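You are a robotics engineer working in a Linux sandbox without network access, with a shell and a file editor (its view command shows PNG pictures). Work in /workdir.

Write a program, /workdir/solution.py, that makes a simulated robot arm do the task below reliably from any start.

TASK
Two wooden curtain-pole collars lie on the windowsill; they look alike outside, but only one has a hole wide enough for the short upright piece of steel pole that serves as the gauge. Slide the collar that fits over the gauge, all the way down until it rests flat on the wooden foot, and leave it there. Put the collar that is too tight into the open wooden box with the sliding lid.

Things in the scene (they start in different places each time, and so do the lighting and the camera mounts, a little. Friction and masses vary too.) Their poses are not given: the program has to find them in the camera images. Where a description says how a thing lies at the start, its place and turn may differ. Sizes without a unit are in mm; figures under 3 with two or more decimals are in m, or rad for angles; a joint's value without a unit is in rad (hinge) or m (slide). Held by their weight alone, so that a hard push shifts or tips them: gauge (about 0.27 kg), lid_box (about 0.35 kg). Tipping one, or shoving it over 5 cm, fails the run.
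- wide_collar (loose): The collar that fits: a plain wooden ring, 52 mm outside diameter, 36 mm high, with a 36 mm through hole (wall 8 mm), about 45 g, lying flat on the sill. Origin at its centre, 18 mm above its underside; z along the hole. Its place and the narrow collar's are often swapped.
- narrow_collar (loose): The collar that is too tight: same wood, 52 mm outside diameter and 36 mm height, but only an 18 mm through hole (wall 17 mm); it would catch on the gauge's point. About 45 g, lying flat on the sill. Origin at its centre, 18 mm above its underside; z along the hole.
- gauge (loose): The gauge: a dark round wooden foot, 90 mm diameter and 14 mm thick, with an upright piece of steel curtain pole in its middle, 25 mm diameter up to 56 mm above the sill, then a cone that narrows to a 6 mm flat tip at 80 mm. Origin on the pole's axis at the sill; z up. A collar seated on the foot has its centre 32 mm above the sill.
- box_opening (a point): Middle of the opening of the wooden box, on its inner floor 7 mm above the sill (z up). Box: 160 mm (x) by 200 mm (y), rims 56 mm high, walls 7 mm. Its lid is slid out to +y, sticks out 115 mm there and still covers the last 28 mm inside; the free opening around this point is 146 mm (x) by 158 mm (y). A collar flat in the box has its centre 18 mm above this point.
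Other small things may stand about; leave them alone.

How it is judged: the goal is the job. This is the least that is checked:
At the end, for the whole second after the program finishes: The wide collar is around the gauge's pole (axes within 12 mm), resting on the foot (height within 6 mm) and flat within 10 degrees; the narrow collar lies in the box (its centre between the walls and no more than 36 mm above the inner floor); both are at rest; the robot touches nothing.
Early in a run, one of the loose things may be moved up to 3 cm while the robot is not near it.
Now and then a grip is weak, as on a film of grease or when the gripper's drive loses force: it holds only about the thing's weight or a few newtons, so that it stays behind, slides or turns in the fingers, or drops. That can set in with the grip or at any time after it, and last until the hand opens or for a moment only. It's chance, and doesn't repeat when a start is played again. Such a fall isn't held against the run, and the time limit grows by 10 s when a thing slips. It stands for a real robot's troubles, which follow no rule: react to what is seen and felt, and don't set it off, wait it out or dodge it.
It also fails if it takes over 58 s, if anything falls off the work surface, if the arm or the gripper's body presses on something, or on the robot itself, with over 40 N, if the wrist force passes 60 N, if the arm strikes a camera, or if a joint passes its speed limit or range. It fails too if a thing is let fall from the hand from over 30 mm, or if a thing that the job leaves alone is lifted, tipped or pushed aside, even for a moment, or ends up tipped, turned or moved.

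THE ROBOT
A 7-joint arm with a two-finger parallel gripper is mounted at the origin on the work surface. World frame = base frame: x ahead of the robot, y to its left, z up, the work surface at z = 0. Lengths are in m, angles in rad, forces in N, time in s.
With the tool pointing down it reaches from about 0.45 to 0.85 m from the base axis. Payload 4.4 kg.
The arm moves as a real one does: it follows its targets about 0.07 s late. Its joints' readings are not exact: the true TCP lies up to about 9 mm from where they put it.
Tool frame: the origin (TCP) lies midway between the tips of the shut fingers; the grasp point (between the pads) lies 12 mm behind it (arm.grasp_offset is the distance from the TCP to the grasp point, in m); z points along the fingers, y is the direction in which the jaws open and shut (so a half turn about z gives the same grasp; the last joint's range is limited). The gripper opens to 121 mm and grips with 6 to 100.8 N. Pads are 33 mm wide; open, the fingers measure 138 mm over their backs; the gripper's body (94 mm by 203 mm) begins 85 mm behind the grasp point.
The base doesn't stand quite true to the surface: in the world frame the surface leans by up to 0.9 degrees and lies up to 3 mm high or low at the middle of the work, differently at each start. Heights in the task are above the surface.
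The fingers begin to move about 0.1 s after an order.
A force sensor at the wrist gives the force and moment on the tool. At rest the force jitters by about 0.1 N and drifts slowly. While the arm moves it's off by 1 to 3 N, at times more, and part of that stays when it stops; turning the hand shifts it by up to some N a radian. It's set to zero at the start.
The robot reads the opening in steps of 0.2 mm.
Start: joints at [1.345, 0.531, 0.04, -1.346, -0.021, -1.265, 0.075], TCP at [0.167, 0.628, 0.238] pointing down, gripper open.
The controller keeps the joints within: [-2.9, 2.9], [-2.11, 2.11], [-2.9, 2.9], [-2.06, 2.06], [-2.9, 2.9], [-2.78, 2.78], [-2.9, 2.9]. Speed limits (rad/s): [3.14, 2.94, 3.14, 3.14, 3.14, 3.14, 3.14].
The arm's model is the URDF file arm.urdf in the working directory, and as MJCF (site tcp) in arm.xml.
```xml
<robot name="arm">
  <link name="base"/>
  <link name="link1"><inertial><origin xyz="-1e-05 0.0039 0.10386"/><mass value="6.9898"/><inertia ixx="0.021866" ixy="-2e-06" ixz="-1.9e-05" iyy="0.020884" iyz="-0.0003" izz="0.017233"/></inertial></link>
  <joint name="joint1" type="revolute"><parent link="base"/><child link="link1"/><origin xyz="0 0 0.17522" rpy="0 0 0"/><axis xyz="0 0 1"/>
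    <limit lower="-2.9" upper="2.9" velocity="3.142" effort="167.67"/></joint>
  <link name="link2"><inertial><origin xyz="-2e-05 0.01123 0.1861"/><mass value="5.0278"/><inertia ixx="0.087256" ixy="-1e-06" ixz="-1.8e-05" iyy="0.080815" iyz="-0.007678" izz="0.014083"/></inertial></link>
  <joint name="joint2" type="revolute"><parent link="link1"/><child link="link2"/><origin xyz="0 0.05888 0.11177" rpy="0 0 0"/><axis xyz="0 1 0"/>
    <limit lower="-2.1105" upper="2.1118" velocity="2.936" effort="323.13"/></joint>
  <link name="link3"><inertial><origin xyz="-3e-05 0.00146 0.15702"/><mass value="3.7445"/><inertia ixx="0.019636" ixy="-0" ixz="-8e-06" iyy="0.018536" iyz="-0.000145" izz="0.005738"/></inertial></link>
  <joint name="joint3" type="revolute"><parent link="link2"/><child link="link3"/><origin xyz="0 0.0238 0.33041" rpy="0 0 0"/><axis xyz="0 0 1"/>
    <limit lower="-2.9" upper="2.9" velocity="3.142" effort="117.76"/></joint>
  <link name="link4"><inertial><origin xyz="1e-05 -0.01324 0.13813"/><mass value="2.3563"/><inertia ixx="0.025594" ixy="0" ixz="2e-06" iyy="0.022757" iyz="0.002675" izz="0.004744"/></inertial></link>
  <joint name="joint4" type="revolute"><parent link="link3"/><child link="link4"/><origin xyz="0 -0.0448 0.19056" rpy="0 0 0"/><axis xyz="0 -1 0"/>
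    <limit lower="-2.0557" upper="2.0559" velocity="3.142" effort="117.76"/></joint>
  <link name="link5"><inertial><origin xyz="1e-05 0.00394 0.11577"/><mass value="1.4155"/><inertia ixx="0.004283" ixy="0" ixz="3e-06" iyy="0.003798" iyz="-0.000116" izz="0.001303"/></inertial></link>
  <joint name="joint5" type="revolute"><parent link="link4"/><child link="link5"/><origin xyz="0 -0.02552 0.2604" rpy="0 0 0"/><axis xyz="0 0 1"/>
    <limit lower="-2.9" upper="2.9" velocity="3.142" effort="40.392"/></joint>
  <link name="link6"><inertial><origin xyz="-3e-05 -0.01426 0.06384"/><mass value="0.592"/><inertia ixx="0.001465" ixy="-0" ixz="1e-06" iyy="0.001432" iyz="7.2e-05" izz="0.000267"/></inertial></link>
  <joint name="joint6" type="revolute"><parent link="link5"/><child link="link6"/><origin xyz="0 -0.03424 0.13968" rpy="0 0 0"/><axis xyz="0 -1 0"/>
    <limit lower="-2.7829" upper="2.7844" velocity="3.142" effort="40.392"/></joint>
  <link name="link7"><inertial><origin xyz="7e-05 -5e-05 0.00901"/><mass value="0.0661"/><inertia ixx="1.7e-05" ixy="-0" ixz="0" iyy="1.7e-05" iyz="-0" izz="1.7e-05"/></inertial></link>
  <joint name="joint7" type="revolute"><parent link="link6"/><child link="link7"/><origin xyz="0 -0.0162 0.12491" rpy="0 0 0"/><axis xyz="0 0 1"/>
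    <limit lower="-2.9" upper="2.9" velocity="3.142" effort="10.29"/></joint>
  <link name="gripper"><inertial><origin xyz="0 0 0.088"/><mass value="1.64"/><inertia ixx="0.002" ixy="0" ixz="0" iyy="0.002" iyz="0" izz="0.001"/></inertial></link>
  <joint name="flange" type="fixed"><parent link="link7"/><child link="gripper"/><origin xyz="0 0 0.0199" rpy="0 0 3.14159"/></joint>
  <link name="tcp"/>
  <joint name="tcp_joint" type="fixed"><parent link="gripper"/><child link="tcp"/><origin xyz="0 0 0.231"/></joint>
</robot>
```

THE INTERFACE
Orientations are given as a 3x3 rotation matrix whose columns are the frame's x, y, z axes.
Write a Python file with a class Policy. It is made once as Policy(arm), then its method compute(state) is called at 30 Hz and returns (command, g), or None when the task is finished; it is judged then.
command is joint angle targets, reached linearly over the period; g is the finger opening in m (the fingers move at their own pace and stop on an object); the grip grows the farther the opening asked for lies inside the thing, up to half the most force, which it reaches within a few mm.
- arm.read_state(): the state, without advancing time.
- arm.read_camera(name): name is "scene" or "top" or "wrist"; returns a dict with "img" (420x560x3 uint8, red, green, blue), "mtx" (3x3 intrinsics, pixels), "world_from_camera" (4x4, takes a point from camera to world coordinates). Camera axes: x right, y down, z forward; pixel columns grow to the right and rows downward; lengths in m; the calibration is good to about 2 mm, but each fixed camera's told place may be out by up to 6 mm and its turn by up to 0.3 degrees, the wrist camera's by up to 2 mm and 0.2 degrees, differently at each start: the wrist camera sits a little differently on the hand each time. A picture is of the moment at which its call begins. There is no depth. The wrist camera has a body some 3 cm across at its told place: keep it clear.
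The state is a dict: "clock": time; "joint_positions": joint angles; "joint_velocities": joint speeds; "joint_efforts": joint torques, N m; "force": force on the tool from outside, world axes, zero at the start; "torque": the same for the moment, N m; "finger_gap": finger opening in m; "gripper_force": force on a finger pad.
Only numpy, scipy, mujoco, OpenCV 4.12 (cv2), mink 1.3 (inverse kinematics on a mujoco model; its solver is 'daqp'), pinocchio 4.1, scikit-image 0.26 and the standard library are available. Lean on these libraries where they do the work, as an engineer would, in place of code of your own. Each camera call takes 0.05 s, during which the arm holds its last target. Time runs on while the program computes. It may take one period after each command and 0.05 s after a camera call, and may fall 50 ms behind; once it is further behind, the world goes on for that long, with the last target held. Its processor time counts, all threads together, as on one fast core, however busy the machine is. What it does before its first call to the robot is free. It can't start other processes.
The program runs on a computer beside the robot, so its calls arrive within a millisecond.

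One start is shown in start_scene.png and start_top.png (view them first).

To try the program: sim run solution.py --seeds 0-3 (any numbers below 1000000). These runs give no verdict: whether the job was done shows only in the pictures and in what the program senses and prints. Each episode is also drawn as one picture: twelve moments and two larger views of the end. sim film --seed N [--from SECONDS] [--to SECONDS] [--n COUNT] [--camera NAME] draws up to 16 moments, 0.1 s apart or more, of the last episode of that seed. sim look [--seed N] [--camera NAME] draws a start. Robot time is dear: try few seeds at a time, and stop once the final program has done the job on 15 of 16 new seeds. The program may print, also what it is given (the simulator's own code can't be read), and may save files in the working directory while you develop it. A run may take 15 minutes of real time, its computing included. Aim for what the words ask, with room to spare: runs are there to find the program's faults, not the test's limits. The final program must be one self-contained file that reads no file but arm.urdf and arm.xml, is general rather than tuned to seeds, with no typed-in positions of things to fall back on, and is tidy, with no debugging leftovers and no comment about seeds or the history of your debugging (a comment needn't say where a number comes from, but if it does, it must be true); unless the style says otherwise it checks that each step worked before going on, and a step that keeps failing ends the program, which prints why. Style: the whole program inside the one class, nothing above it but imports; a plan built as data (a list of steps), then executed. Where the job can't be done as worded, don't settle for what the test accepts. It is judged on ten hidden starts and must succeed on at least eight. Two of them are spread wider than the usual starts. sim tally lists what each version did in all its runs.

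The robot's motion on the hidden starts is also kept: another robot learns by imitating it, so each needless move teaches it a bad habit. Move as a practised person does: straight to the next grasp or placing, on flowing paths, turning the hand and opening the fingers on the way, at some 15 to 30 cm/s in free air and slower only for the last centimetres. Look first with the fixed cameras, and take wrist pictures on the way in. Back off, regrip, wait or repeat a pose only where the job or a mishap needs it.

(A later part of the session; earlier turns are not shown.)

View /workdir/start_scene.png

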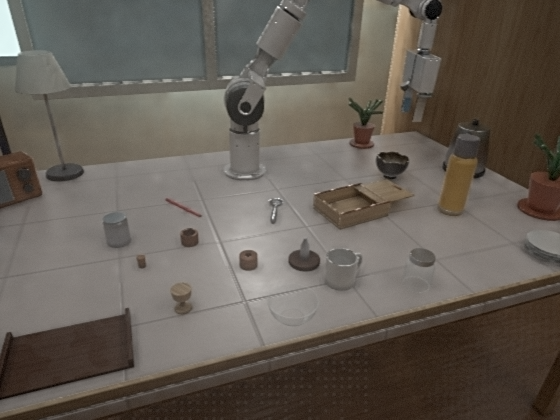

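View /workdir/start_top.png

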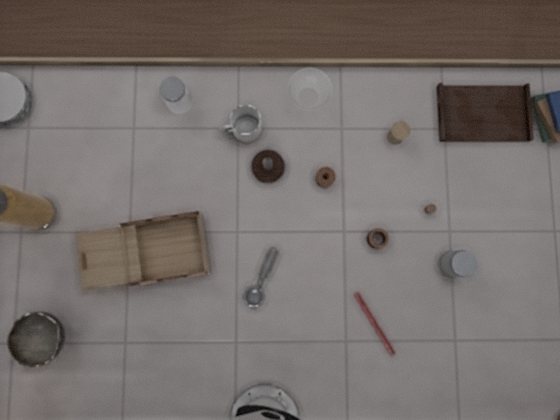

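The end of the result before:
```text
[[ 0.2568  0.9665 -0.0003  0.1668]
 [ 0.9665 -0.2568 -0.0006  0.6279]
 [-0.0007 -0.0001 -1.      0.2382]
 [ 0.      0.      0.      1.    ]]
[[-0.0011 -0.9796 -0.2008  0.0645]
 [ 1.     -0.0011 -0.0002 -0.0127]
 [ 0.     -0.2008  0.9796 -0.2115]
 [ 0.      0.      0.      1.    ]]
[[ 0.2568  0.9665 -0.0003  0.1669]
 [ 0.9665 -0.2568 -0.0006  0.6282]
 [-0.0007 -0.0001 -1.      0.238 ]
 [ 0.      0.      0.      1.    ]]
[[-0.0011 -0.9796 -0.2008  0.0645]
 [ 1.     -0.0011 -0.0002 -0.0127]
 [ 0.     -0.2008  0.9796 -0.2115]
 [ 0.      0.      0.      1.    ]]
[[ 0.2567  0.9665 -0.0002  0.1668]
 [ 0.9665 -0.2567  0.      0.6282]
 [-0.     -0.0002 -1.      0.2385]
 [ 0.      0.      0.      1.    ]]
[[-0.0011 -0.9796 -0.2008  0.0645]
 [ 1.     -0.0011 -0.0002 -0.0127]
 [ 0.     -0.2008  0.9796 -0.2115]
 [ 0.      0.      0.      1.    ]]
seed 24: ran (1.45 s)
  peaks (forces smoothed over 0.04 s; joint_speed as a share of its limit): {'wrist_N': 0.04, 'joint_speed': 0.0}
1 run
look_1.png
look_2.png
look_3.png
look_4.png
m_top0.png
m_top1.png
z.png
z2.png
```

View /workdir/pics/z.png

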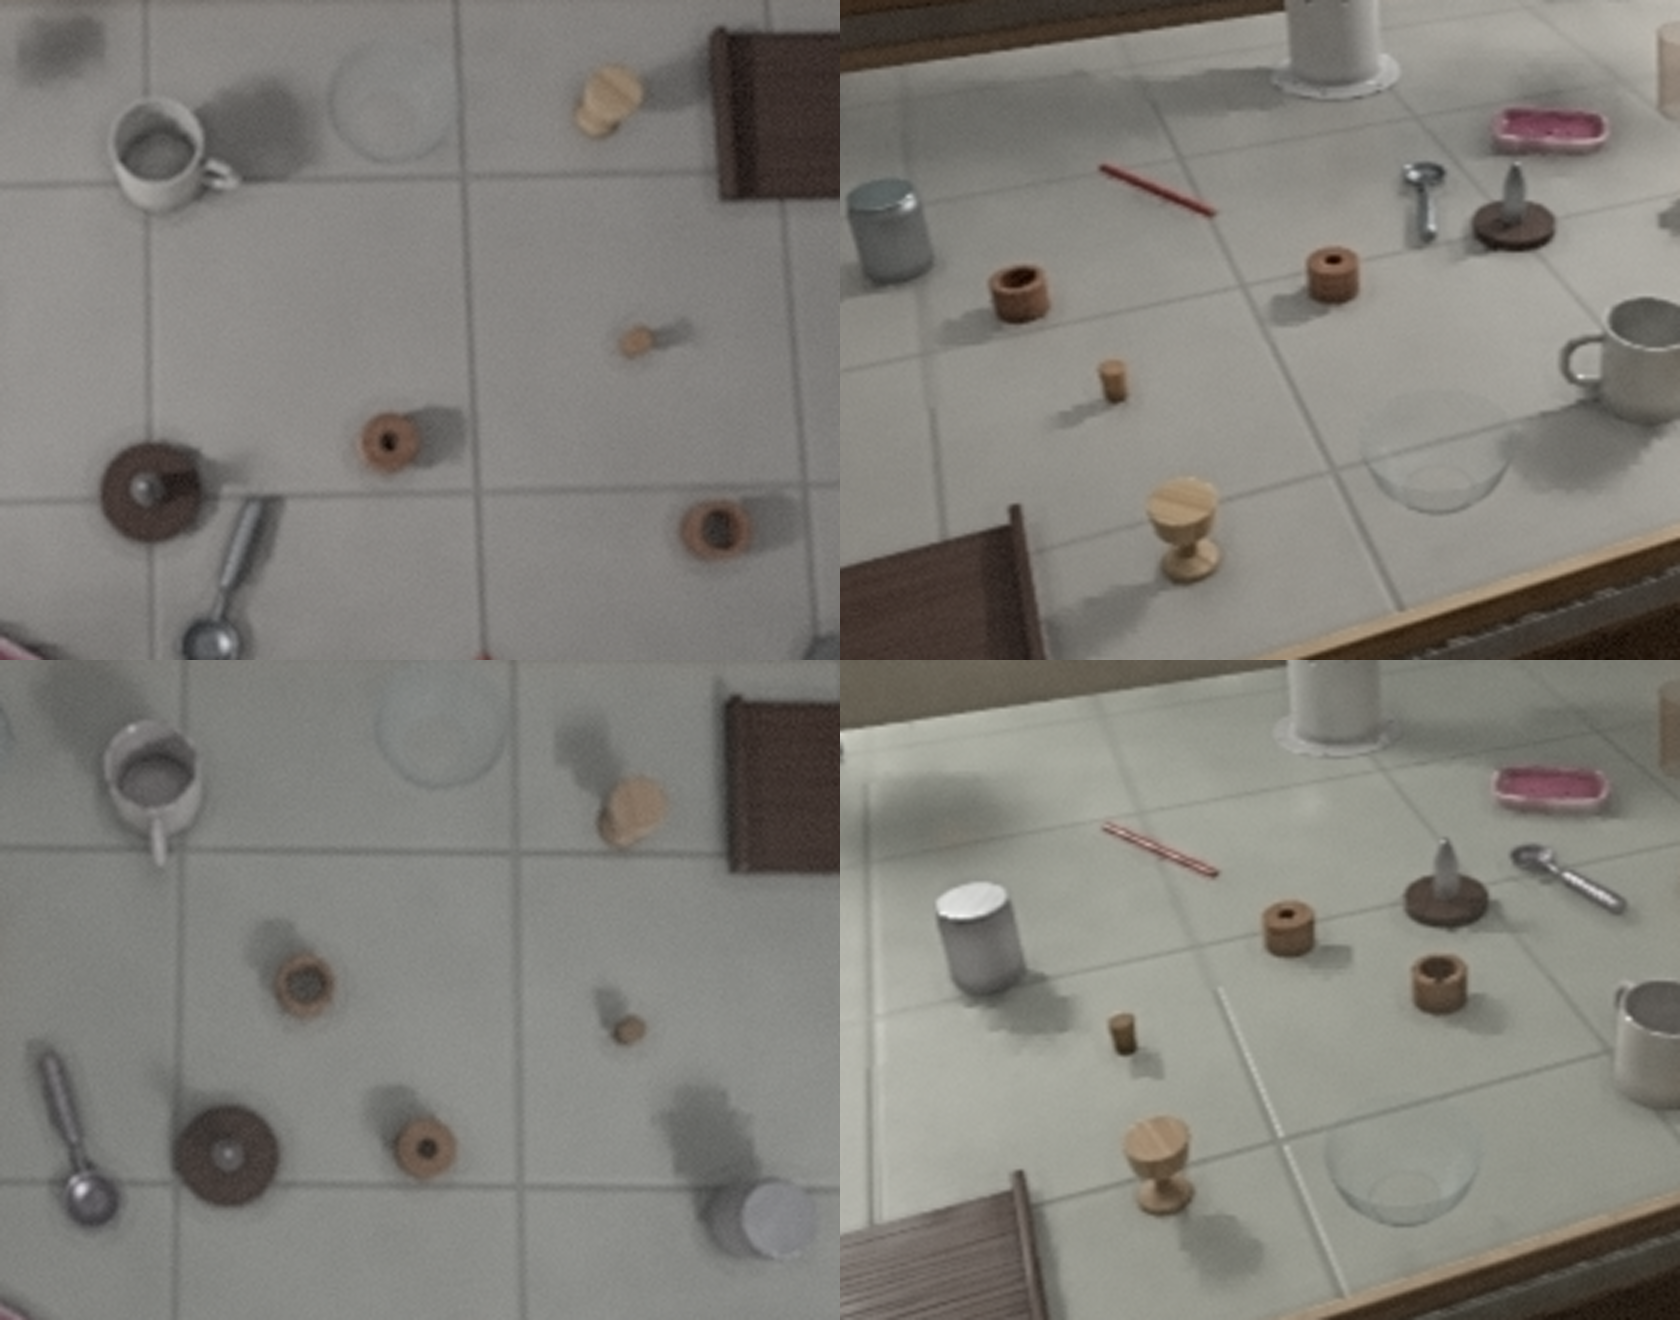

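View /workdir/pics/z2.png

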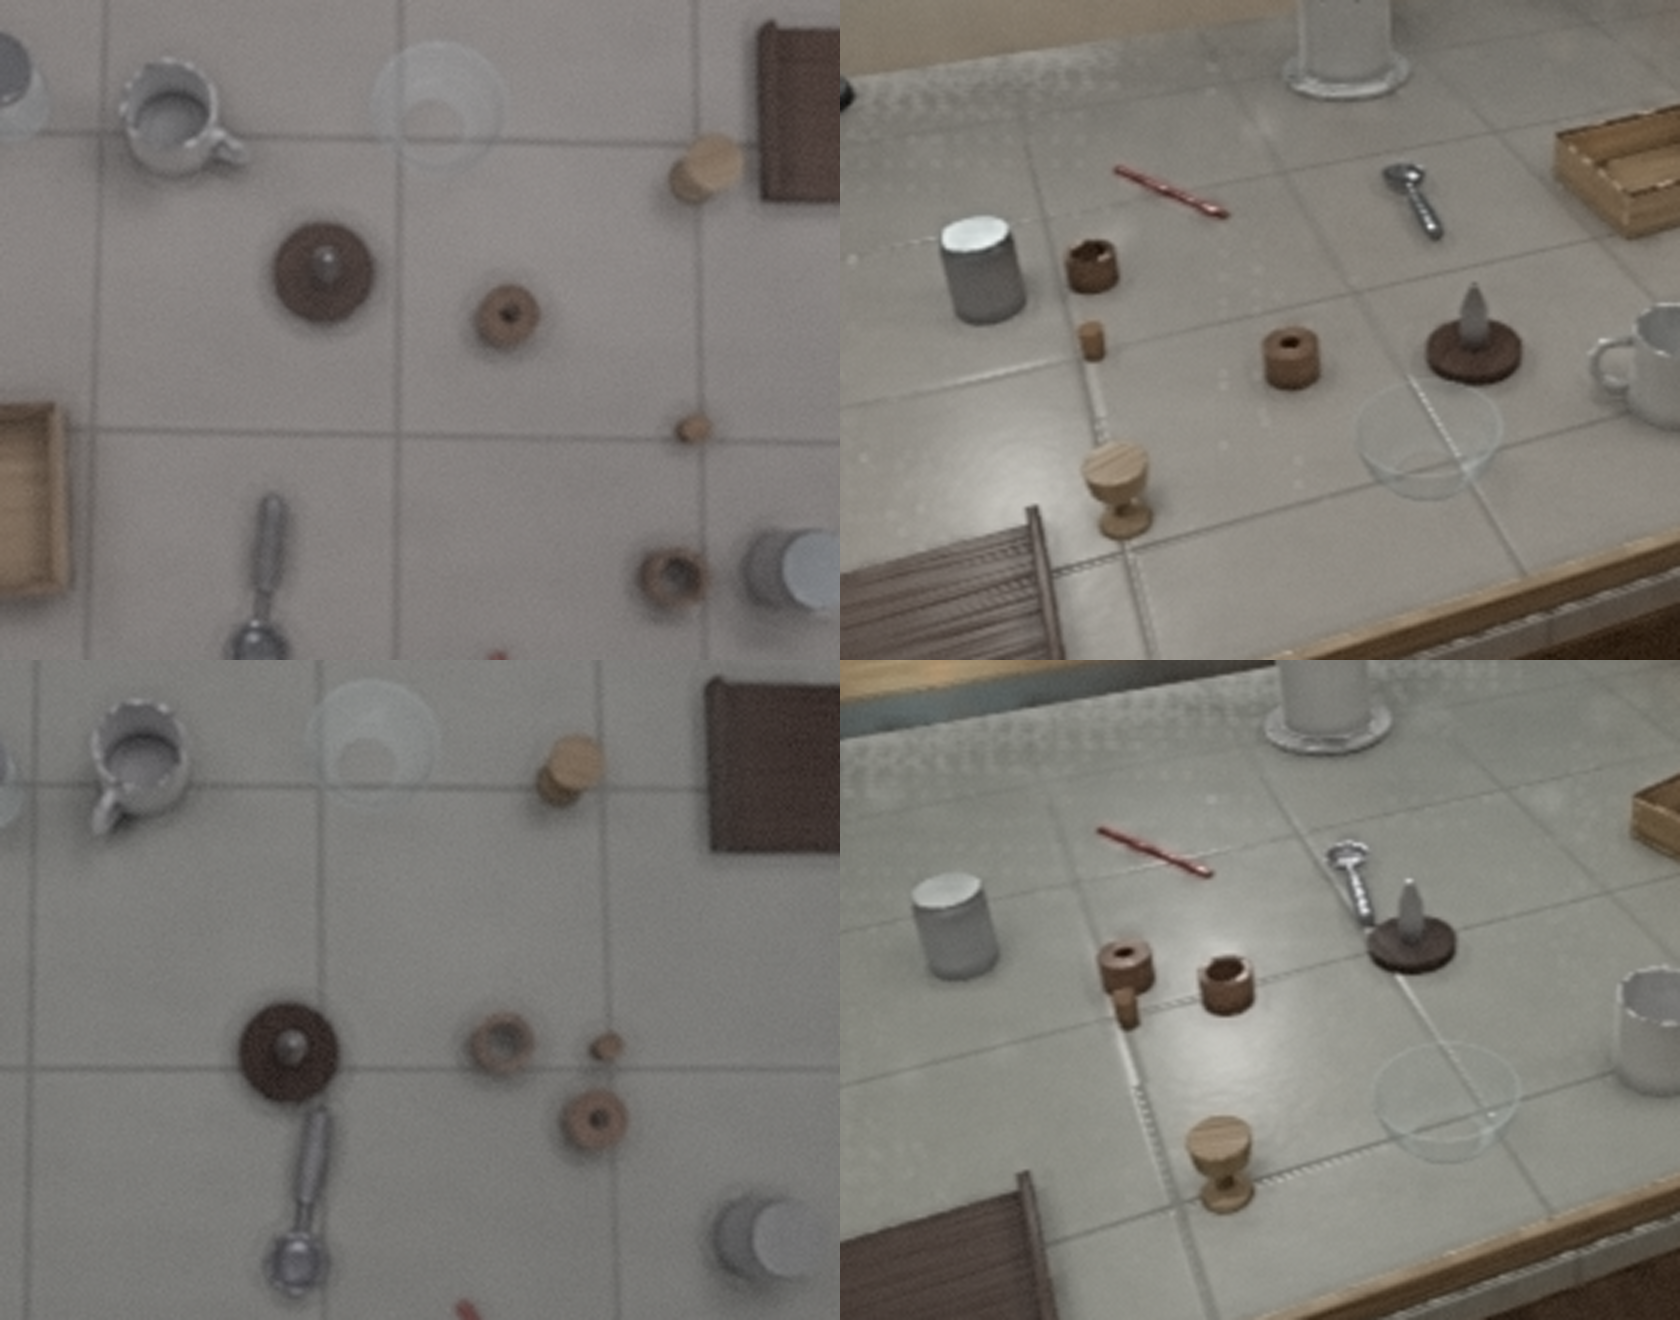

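```bash
cd /workdir; cat > dev/feat.py <<'E'
import pickle,glob,cv2,numpy as np
fs=sorted(glob.glob('data/start_*.pkl'))
D=[pickle.load(open(f,'rb')) for f in fs]
def rect(c,z,res=0.002):
    K=c['mtx'];T=np.linalg.inv(c['world_from_camera']);P=K@T[:3]
    A=np.array([[0,-res,1.0],[-res,0,0.7],[0,0,z],[0,0,1]])
    return cv2.warpPerspective(c['img'],P@A,(650,400),flags=cv2.INTER_LINEAR|cv2.WARP_INVERSE_MAP)
rows=[]
for i in (2,6,17,22):
    im=rect(D[i]['top'],0.03)
    f=np.log(cv2.GaussianBlur(im.astype(np.float32),(0,0),1)+4)
    f-=np.median(f[100:350].reshape(-1,3),0)
    rg=f[...,0]-f[...,1]; gb=f[...,1]-f[...,2]
    g=lambda a:cv2.cvtColor(np.clip(a*500+60,0,255).astype(np.uint8),cv2.COLOR_GRAY2BGR)
    rows.append(np.hstack([im[...,::-1],g(rg),g(gb)]))
cv2.imwrite('pics/f.png',np.vstack(rows))
E
python3 dev/feat.py
```

View /workdir/pics/f.png

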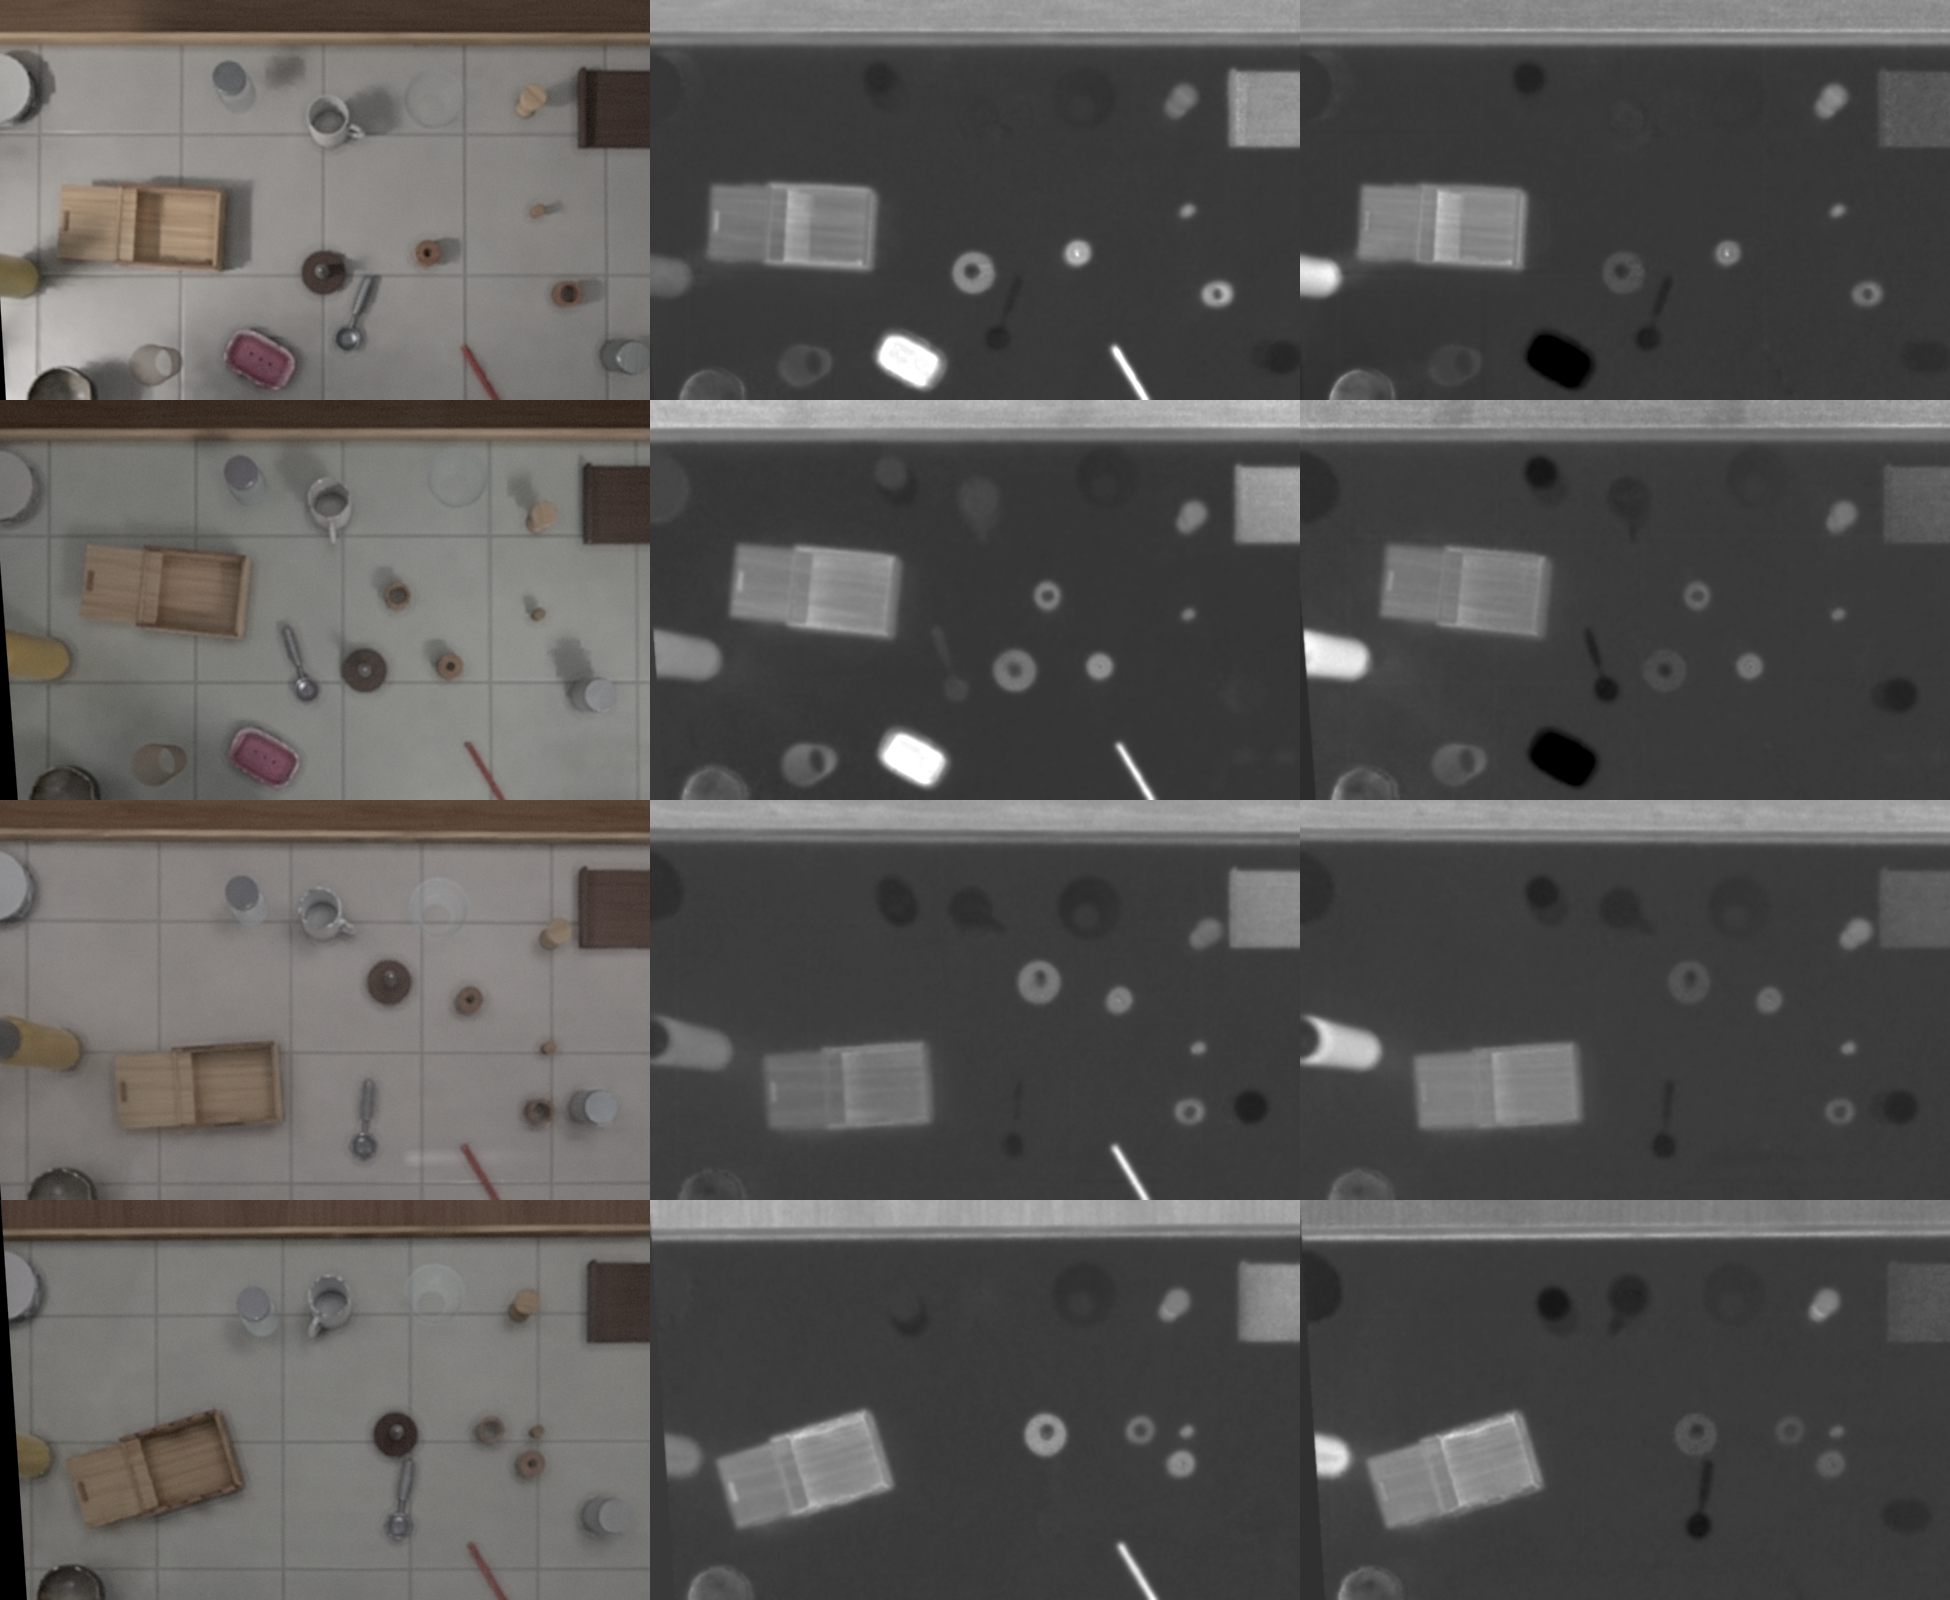

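```bash
cd /workdir; cat > dev/blobs.py <<'E'
import pickle,glob,cv2,numpy as np
from skimage.measure import regionprops,label
fs=sorted(glob.glob('data/start_*.pkl'))
D=[pickle.load(open(f,'rb')) for f in fs]
def rect(c,z,res=0.002):
    K=c['mtx'];T=np.linalg.inv(c['world_from_camera']);P=K@T[:3]
    A=np.array([[0,-res,1.0],[-res,0,0.7],[0,0,z],[0,0,1]])
    return cv2.warpPerspective(c['img'],P@A,(700,450),flags=cv2.INTER_LINEAR|cv2.WARP_INVERSE_MAP)
for i,d in enumerate(D):
    im=rect(d['top'],0.025)
    f=np.log(cv2.GaussianBlur(im.astype(np.float32),(0,0),1)+4)
    f-=np.median(f[100:350].reshape(-1,3),0)
    rg=f[...,0]-f[...,1]; gb=f[...,1]-f[...,2]
    s=''
    for r in regionprops(label((rg>0.07)&(gb>0))):
        if 300<r.area_filled<2000 and r.eccentricity<0.85:
            x,y=1-r.centroid[0]*.002,.7-r.centroid[1]*.002
            k=tuple(r.coords.T)
            if y<0.3: s+='| %.2f %.2f r%.2f d%d rg%.2f gb%.2f L%.2f '%(x,y,np.hypot(x,y),2*np.sqrt(r.area_filled*4/np.pi),rg[k].mean(),gb[k].mean(),f[...,1][k].mean())
    print(i,s)
E
python3 dev/blobs.py
cat > dev/reach.py <<'E'
import mujoco,mink,numpy as np
from scipy.optimize import least_squares
m=mujoco.MjModel.from_xml_path('arm.xml');d=mujoco.MjData(m)
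lim=np.array([2.9,2.11,2.9,2.04,2.9,2.78,2.9])
def fk(q):
    d.qpos[:]=q;mujoco.mj_kinematics(m,d);return d.site_xpos[0].copy(),d.site_xmat[0].reshape(3,3).copy()
np.set_printoptions(precision=3,suppress=True)
for r in (.5,.47,.45,.43,.41,.39,.36,.85,.88):
  for q3 in (0.,.8,-.8):
    def res(q):
        p,R=fk(q);return np.r_[(p-[r,0,.01])*100,R[:2,2]*30,R[1,0],0.01*(q[2]-q3)]
    s=least_squares(res,[0,.5,q3,-1.8,0,-.9,0],bounds=(-lim,lim));p,R=fk(s.x);print(r,s.x,p,R[:2,2])
E
python3 dev/reach.py
```

```text
0 | 0.73 -0.35 r0.81 d59 rg0.13 gb0.12 L-0.18 | 0.53 -0.31 r0.62 d57 rg0.16 gb0.10 L-0.64 | 0.51 -0.15 r0.53 d88 rg0.21 gb0.10 L-1.01 | 0.38 -0.20 r0.43 d57 rg0.19 gb0.13 L-0.43 
1 | 0.78 -0.41 r0.88 d58 rg0.10 gb0.13 L-0.19 | 0.54 -0.05 r0.54 d86 rg0.15 gb0.04 L-0.93 | 0.54 -0.29 r0.62 d58 rg0.17 gb0.12 L-0.74 | 0.37 -0.37 r0.52 d59 rg0.21 gb0.16 L-0.65 
2 | 0.80 -0.36 r0.88 d56 rg0.10 gb0.12 L-0.09 | 0.49 -0.15 r0.52 d56 rg0.18 gb0.10 L-0.47 | 0.46 0.05 r0.46 d84 rg0.13 gb0.03 L-0.85 | 0.41 -0.44 r0.60 d59 rg0.15 gb0.07 L-0.60 
3 | 0.75 -0.38 r0.84 d55 rg0.10 gb0.13 L-0.12 | 0.54 -0.26 r0.60 d53 rg0.15 gb0.10 L-0.57 | 0.51 -0.09 r0.52 d86 rg0.16 gb0.05 L-0.81 | 0.42 -0.15 r0.45 d51 rg0.10 gb0.06 L-0.44 
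4 | 0.60 -0.28 r0.66 d56 rg0.12 gb0.07 L-0.45 | 0.54 0.06 r0.55 d85 rg0.15 gb0.04 L-0.82 | 0.51 -0.15 r0.54 d54 rg0.17 gb0.11 L-0.47 
5 | 0.81 -0.42 r0.91 d57 rg0.10 gb0.11 L-0.21 | 0.66 -0.19 r0.69 d56 rg0.14 gb0.07 L-0.59 | 0.59 -0.09 r0.60 d87 rg0.20 gb0.07 L-0.92 | 0.47 -0.24 r0.53 d55 rg0.17 gb0.10 L-0.43 
6 | 0.77 -0.38 r0.86 d57 rg0.11 gb0.09 L-0.11 | 0.61 -0.09 r0.62 d53 rg0.11 gb0.06 L-0.40 | 0.46 -0.03 r0.46 d81 rg0.10 gb0.03 L-0.69 | 0.47 -0.20 r0.51 d53 rg0.14 gb0.09 L-0.35 
7 | 0.78 -0.36 r0.86 d60 rg0.14 gb0.15 L-0.22 | 0.65 0.10 r0.65 d90 rg0.23 gb0.11 L-1.02 | 0.60 -0.25 r0.65 d53 rg0.11 gb0.06 L-0.60 | 0.52 -0.13 r0.53 d53 rg0.16 gb0.10 L-0.53 
8 | 0.76 -0.39 r0.86 d59 rg0.12 gb0.13 L-0.10 | 0.56 -0.38 r0.68 d58 rg0.19 gb0.15 L-0.51 | 0.49 -0.04 r0.49 d84 rg0.13 gb0.06 L-0.84 | 0.37 -0.26 r0.46 d54 rg0.13 gb0.09 L-0.61 
9 | 0.78 -0.42 r0.88 d58 rg0.12 gb0.12 L-0.19 | 0.59 -0.20 r0.62 d56 rg0.17 gb0.09 L-0.42 | 0.50 -0.10 r0.51 d82 rg0.11 gb0.01 L-0.80 | 0.48 -0.22 r0.53 d54 rg0.11 gb0.05 L-0.39 
10 | 0.82 -0.36 r0.89 d61 rg0.14 gb0.10 L-0.28 | 0.53 0.00 r0.53 d87 rg0.25 gb0.09 L-1.16 | 0.53 -0.13 r0.55 d54 rg0.12 gb0.07 L-0.58 | 0.42 -0.38 r0.57 d57 rg0.17 gb0.10 L-0.50 
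11 | 0.79 -0.39 r0.88 d57 rg0.10 gb0.11 L-0.04 | 0.50 -0.30 r0.59 d56 rg0.12 gb0.07 L-0.47 | 0.44 -0.07 r0.45 d88 rg0.21 gb0.08 L-0.89 | 0.40 -0.33 r0.52 d56 rg0.15 gb0.10 L-0.40 
12 | 0.59 -0.22 r0.63 d58 rg0.16 gb0.09 L-0.49 | 0.55 0.05 r0.55 d86 rg0.15 gb0.04 L-0.78 | 0.51 -0.28 r0.58 d59 rg0.21 gb0.11 L-0.41 
13 | 0.78 -0.34 r0.85 d49 rg0.09 gb0.11 L-0.10 | 0.55 -0.20 r0.59 d54 rg0.14 gb0.08 L-0.44 | 0.54 -0.09 r0.55 d52 rg0.10 gb0.06 L-0.43 | 0.45 0.05 r0.45 d83 rg0.11 gb0.04 L-0.75 
14 | 0.80 -0.35 r0.88 d55 rg0.10 gb0.12 L-0.07 | 0.65 -0.25 r0.70 d55 rg0.14 gb0.08 L-0.38 | 0.53 -0.10 r0.54 d85 rg0.13 gb0.04 L-0.75 | 0.38 -0.23 r0.45 d52 rg0.10 gb0.06 L-0.42 
15 | 0.79 -0.40 r0.88 d56 rg0.10 gb0.11 L-0.15 | 0.60 -0.12 r0.61 d85 rg0.14 gb0.04 L-0.93 | 0.52 -0.27 r0.59 d55 rg0.17 gb0.10 L-0.50 | 0.42 -0.26 r0.50 d54 rg0.11 gb0.06 L-0.49 
16 | 0.78 -0.39 r0.87 d58 rg0.11 gb0.14 L-0.13 | 0.59 0.07 r0.60 d88 rg0.21 gb0.08 L-0.88 | 0.59 -0.19 r0.62 d60 rg0.19 gb0.12 L-0.38 | 0.35 -0.31 r0.47 d58 rg0.16 gb0.09 L-0.51 
17 | 0.74 -0.41 r0.84 d51 rg0.09 gb0.11 L-0.15 | 0.64 -0.08 r0.64 d83 rg0.10 gb0.04 L-0.67 | 0.60 -0.24 r0.65 d51 rg0.12 gb0.07 L-0.45 | 0.38 -0.38 r0.54 d52 rg0.09 gb0.06 L-0.56 
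18 | 0.82 -0.37 r0.90 d61 rg0.16 gb0.12 L-0.34 | 0.57 0.12 r0.58 d84 rg0.13 gb0.02 L-0.79 | 0.55 -0.24 r0.61 d57 rg0.18 gb0.10 L-0.44 | 0.47 -0.33 r0.58 d56 rg0.13 gb0.06 L-0.56 
19 | 0.73 -0.38 r0.82 d51 rg0.09 gb0.15 L-0.24 | 0.66 -0.21 r0.69 d56 rg0.16 gb0.11 L-0.42 | 0.57 -0.26 r0.63 d53 rg0.11 gb0.07 L-0.44 | 0.55 -0.01 r0.55 d85 rg0.14 gb0.05 L-0.84 
20 | 0.73 -0.38 r0.82 d52 rg0.09 gb0.10 L-0.05 | 0.66 -0.18 r0.68 d57 rg0.18 gb0.08 L-0.42 | 0.52 -0.07 r0.52 d85 rg0.15 gb0.03 L-0.74 | 0.44 -0.27 r0.52 d55 rg0.13 gb0.06 L-0.54 
21 | 0.78 -0.38 r0.87 d55 rg0.10 gb0.12 L-0.05 | 0.61 -0.17 r0.63 d54 rg0.10 gb0.07 L-0.34 | 0.53 0.02 r0.53 d85 rg0.12 gb0.05 L-0.73 | 0.52 -0.30 r0.60 d56 rg0.15 gb0.10 L-0.33 
22 | 0.79 -0.35 r0.87 d58 rg0.12 gb0.12 L-0.24 | 0.53 -0.09 r0.54 d86 rg0.15 gb0.04 L-0.94 | 0.54 -0.28 r0.61 d52 rg0.09 gb0.04 L-0.39 | 0.47 -0.36 r0.60 d55 rg0.13 gb0.06 L-0.39 
23 | 0.78 -0.38 r0.87 d56 rg0.10 gb0.15 L-0.19 | 0.62 -0.02 r0.62 d87 rg0.18 gb0.05 L-0.93 | 0.59 -0.26 r0.64 d55 rg0.12 gb0.07 L-0.52 | 0.53 -0.13 r0.55 d54 rg0.17 gb0.11 L-0.51 
24 | 0.72 -0.41 r0.83 d55 rg0.10 gb0.14 L-0.23 | 0.59 -0.19 r0.62 d56 rg0.15 gb0.11 L-0.65 | 0.53 0.06 r0.53 d85 rg0.14 gb0.04 L-0.90 | 0.44 -0.27 r0.52 d54 rg0.13 gb0.08 L-0.45 
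0.5 [ 0.076  0.577 -0.    -1.999  0.    -0.565  0.076] [0.5  0.   0.01] [ 0. -0.]
0.5 [-0.03   0.553  0.143 -2.04  -0.142 -0.558  0.213] [ 0.5  -0.    0.01] [-0.  0.]
0.5 [ 0.553  0.89  -0.8   -1.801  0.85  -0.836 -0.674] [0.5  0.   0.01] [0. 0.]
0.47 [ 0.176  0.573 -0.129 -2.04   0.137 -0.537 -0.051] [0.47 0.   0.01] [-0.  0.]
0.47 [ 0.176  0.573 -0.129 -2.04   0.137 -0.537 -0.051] [ 0.47 -0.    0.01] [-0.  0.]
0.47 [ 0.572  0.858 -0.8   -1.878  0.863 -0.795 -0.706] [0.47 0.   0.01] [ 0. -0.]
0.45 [ 0.307  0.604 -0.309 -2.04   0.339 -0.545 -0.243] [0.45 0.   0.01] [-0.  0.]
0.45 [ 0.307  0.604 -0.309 -2.04   0.339 -0.545 -0.243] [0.45 0.   0.01] [-0.  0.]
0.45 [ 0.584  0.837 -0.8   -1.928  0.873 -0.769 -0.728] [0.45 0.   0.01] [0. 0.]
0.43 [ 0.436  0.656 -0.499 -2.04   0.561 -0.581 -0.456] [ 0.43 -0.    0.01] [-0.  0.]
0.43 [ 0.436  0.656 -0.499 -2.04   0.561 -0.581 -0.456] [0.43 0.   0.01] [-0.  0.]
0.43 [ 0.595  0.816 -0.8   -1.977  0.884 -0.742 -0.751] [0.43 0.   0.01] [0. 0.]
0.41 [ 0.569  0.748 -0.722 -2.04   0.815 -0.665 -0.7  ] [0.41 0.   0.01] [-0.  0.]
0.41 [ 0.569  0.748 -0.722 -2.04   0.815 -0.665 -0.7  ] [0.41 0.   0.01] [-0.  0.]
0.41 [ 0.606  0.795 -0.8   -2.026  0.896 -0.716 -0.774] [0.41 0.   0.01] [ 0. -0.]
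0.39 [ 0.71   0.963 -1.051 -2.04   1.143 -0.9   -1.012] [ 0.39 -0.    0.01] [-0.  0.]
0.39 [ 0.71   0.963 -1.051 -2.04   1.143 -0.9   -1.012] [0.39 0.   0.01] [-0.  0.]
0.39 [ 0.71   0.963 -1.051 -2.04   1.143 -0.9   -1.012] [0.39 0.   0.01] [-0.  0.]
0.36 [ 0.741  1.379 -1.471 -2.04   1.409 -1.407 -1.273] [0.369 0.    0.012] [-0.035  0.   ]
0.36 [ 0.741  1.379 -1.471 -2.04   1.409 -1.407 -1.273] [0.369 0.    0.012] [-0.035  0.   ]
0.36 [ 0.741  1.379 -1.471 -2.04   1.409 -1.407 -1.273] [0.369 0.    0.012] [-0.035  0.   ]
0.85 [ 0.045  1.123  0.    -0.77  -0.    -1.249  0.045] [0.85 0.   0.01] [0. 0.]
0.85 [-0.28   1.078  0.8   -0.995 -0.713 -1.311  0.392] [0.85 0.   0.01] [0. 0.]
0.85 [ 0.206  1.331 -0.8   -0.597  0.788 -1.385 -0.217] [0.85 0.   0.01] [-0. -0.]
0.88 [ 0.043  1.213  0.    -0.569 -0.    -1.36   0.043] [0.88 0.   0.01] [ 0. -0.]
0.88 [-0.227  1.147  0.8   -0.805 -0.726 -1.397  0.326] [0.88 0.   0.01] [0. 0.]
0.88 [ 0.146  1.393 -0.8   -0.406  0.79  -1.463 -0.143] [0.88 0.   0.01] [ 0. -0.]
```

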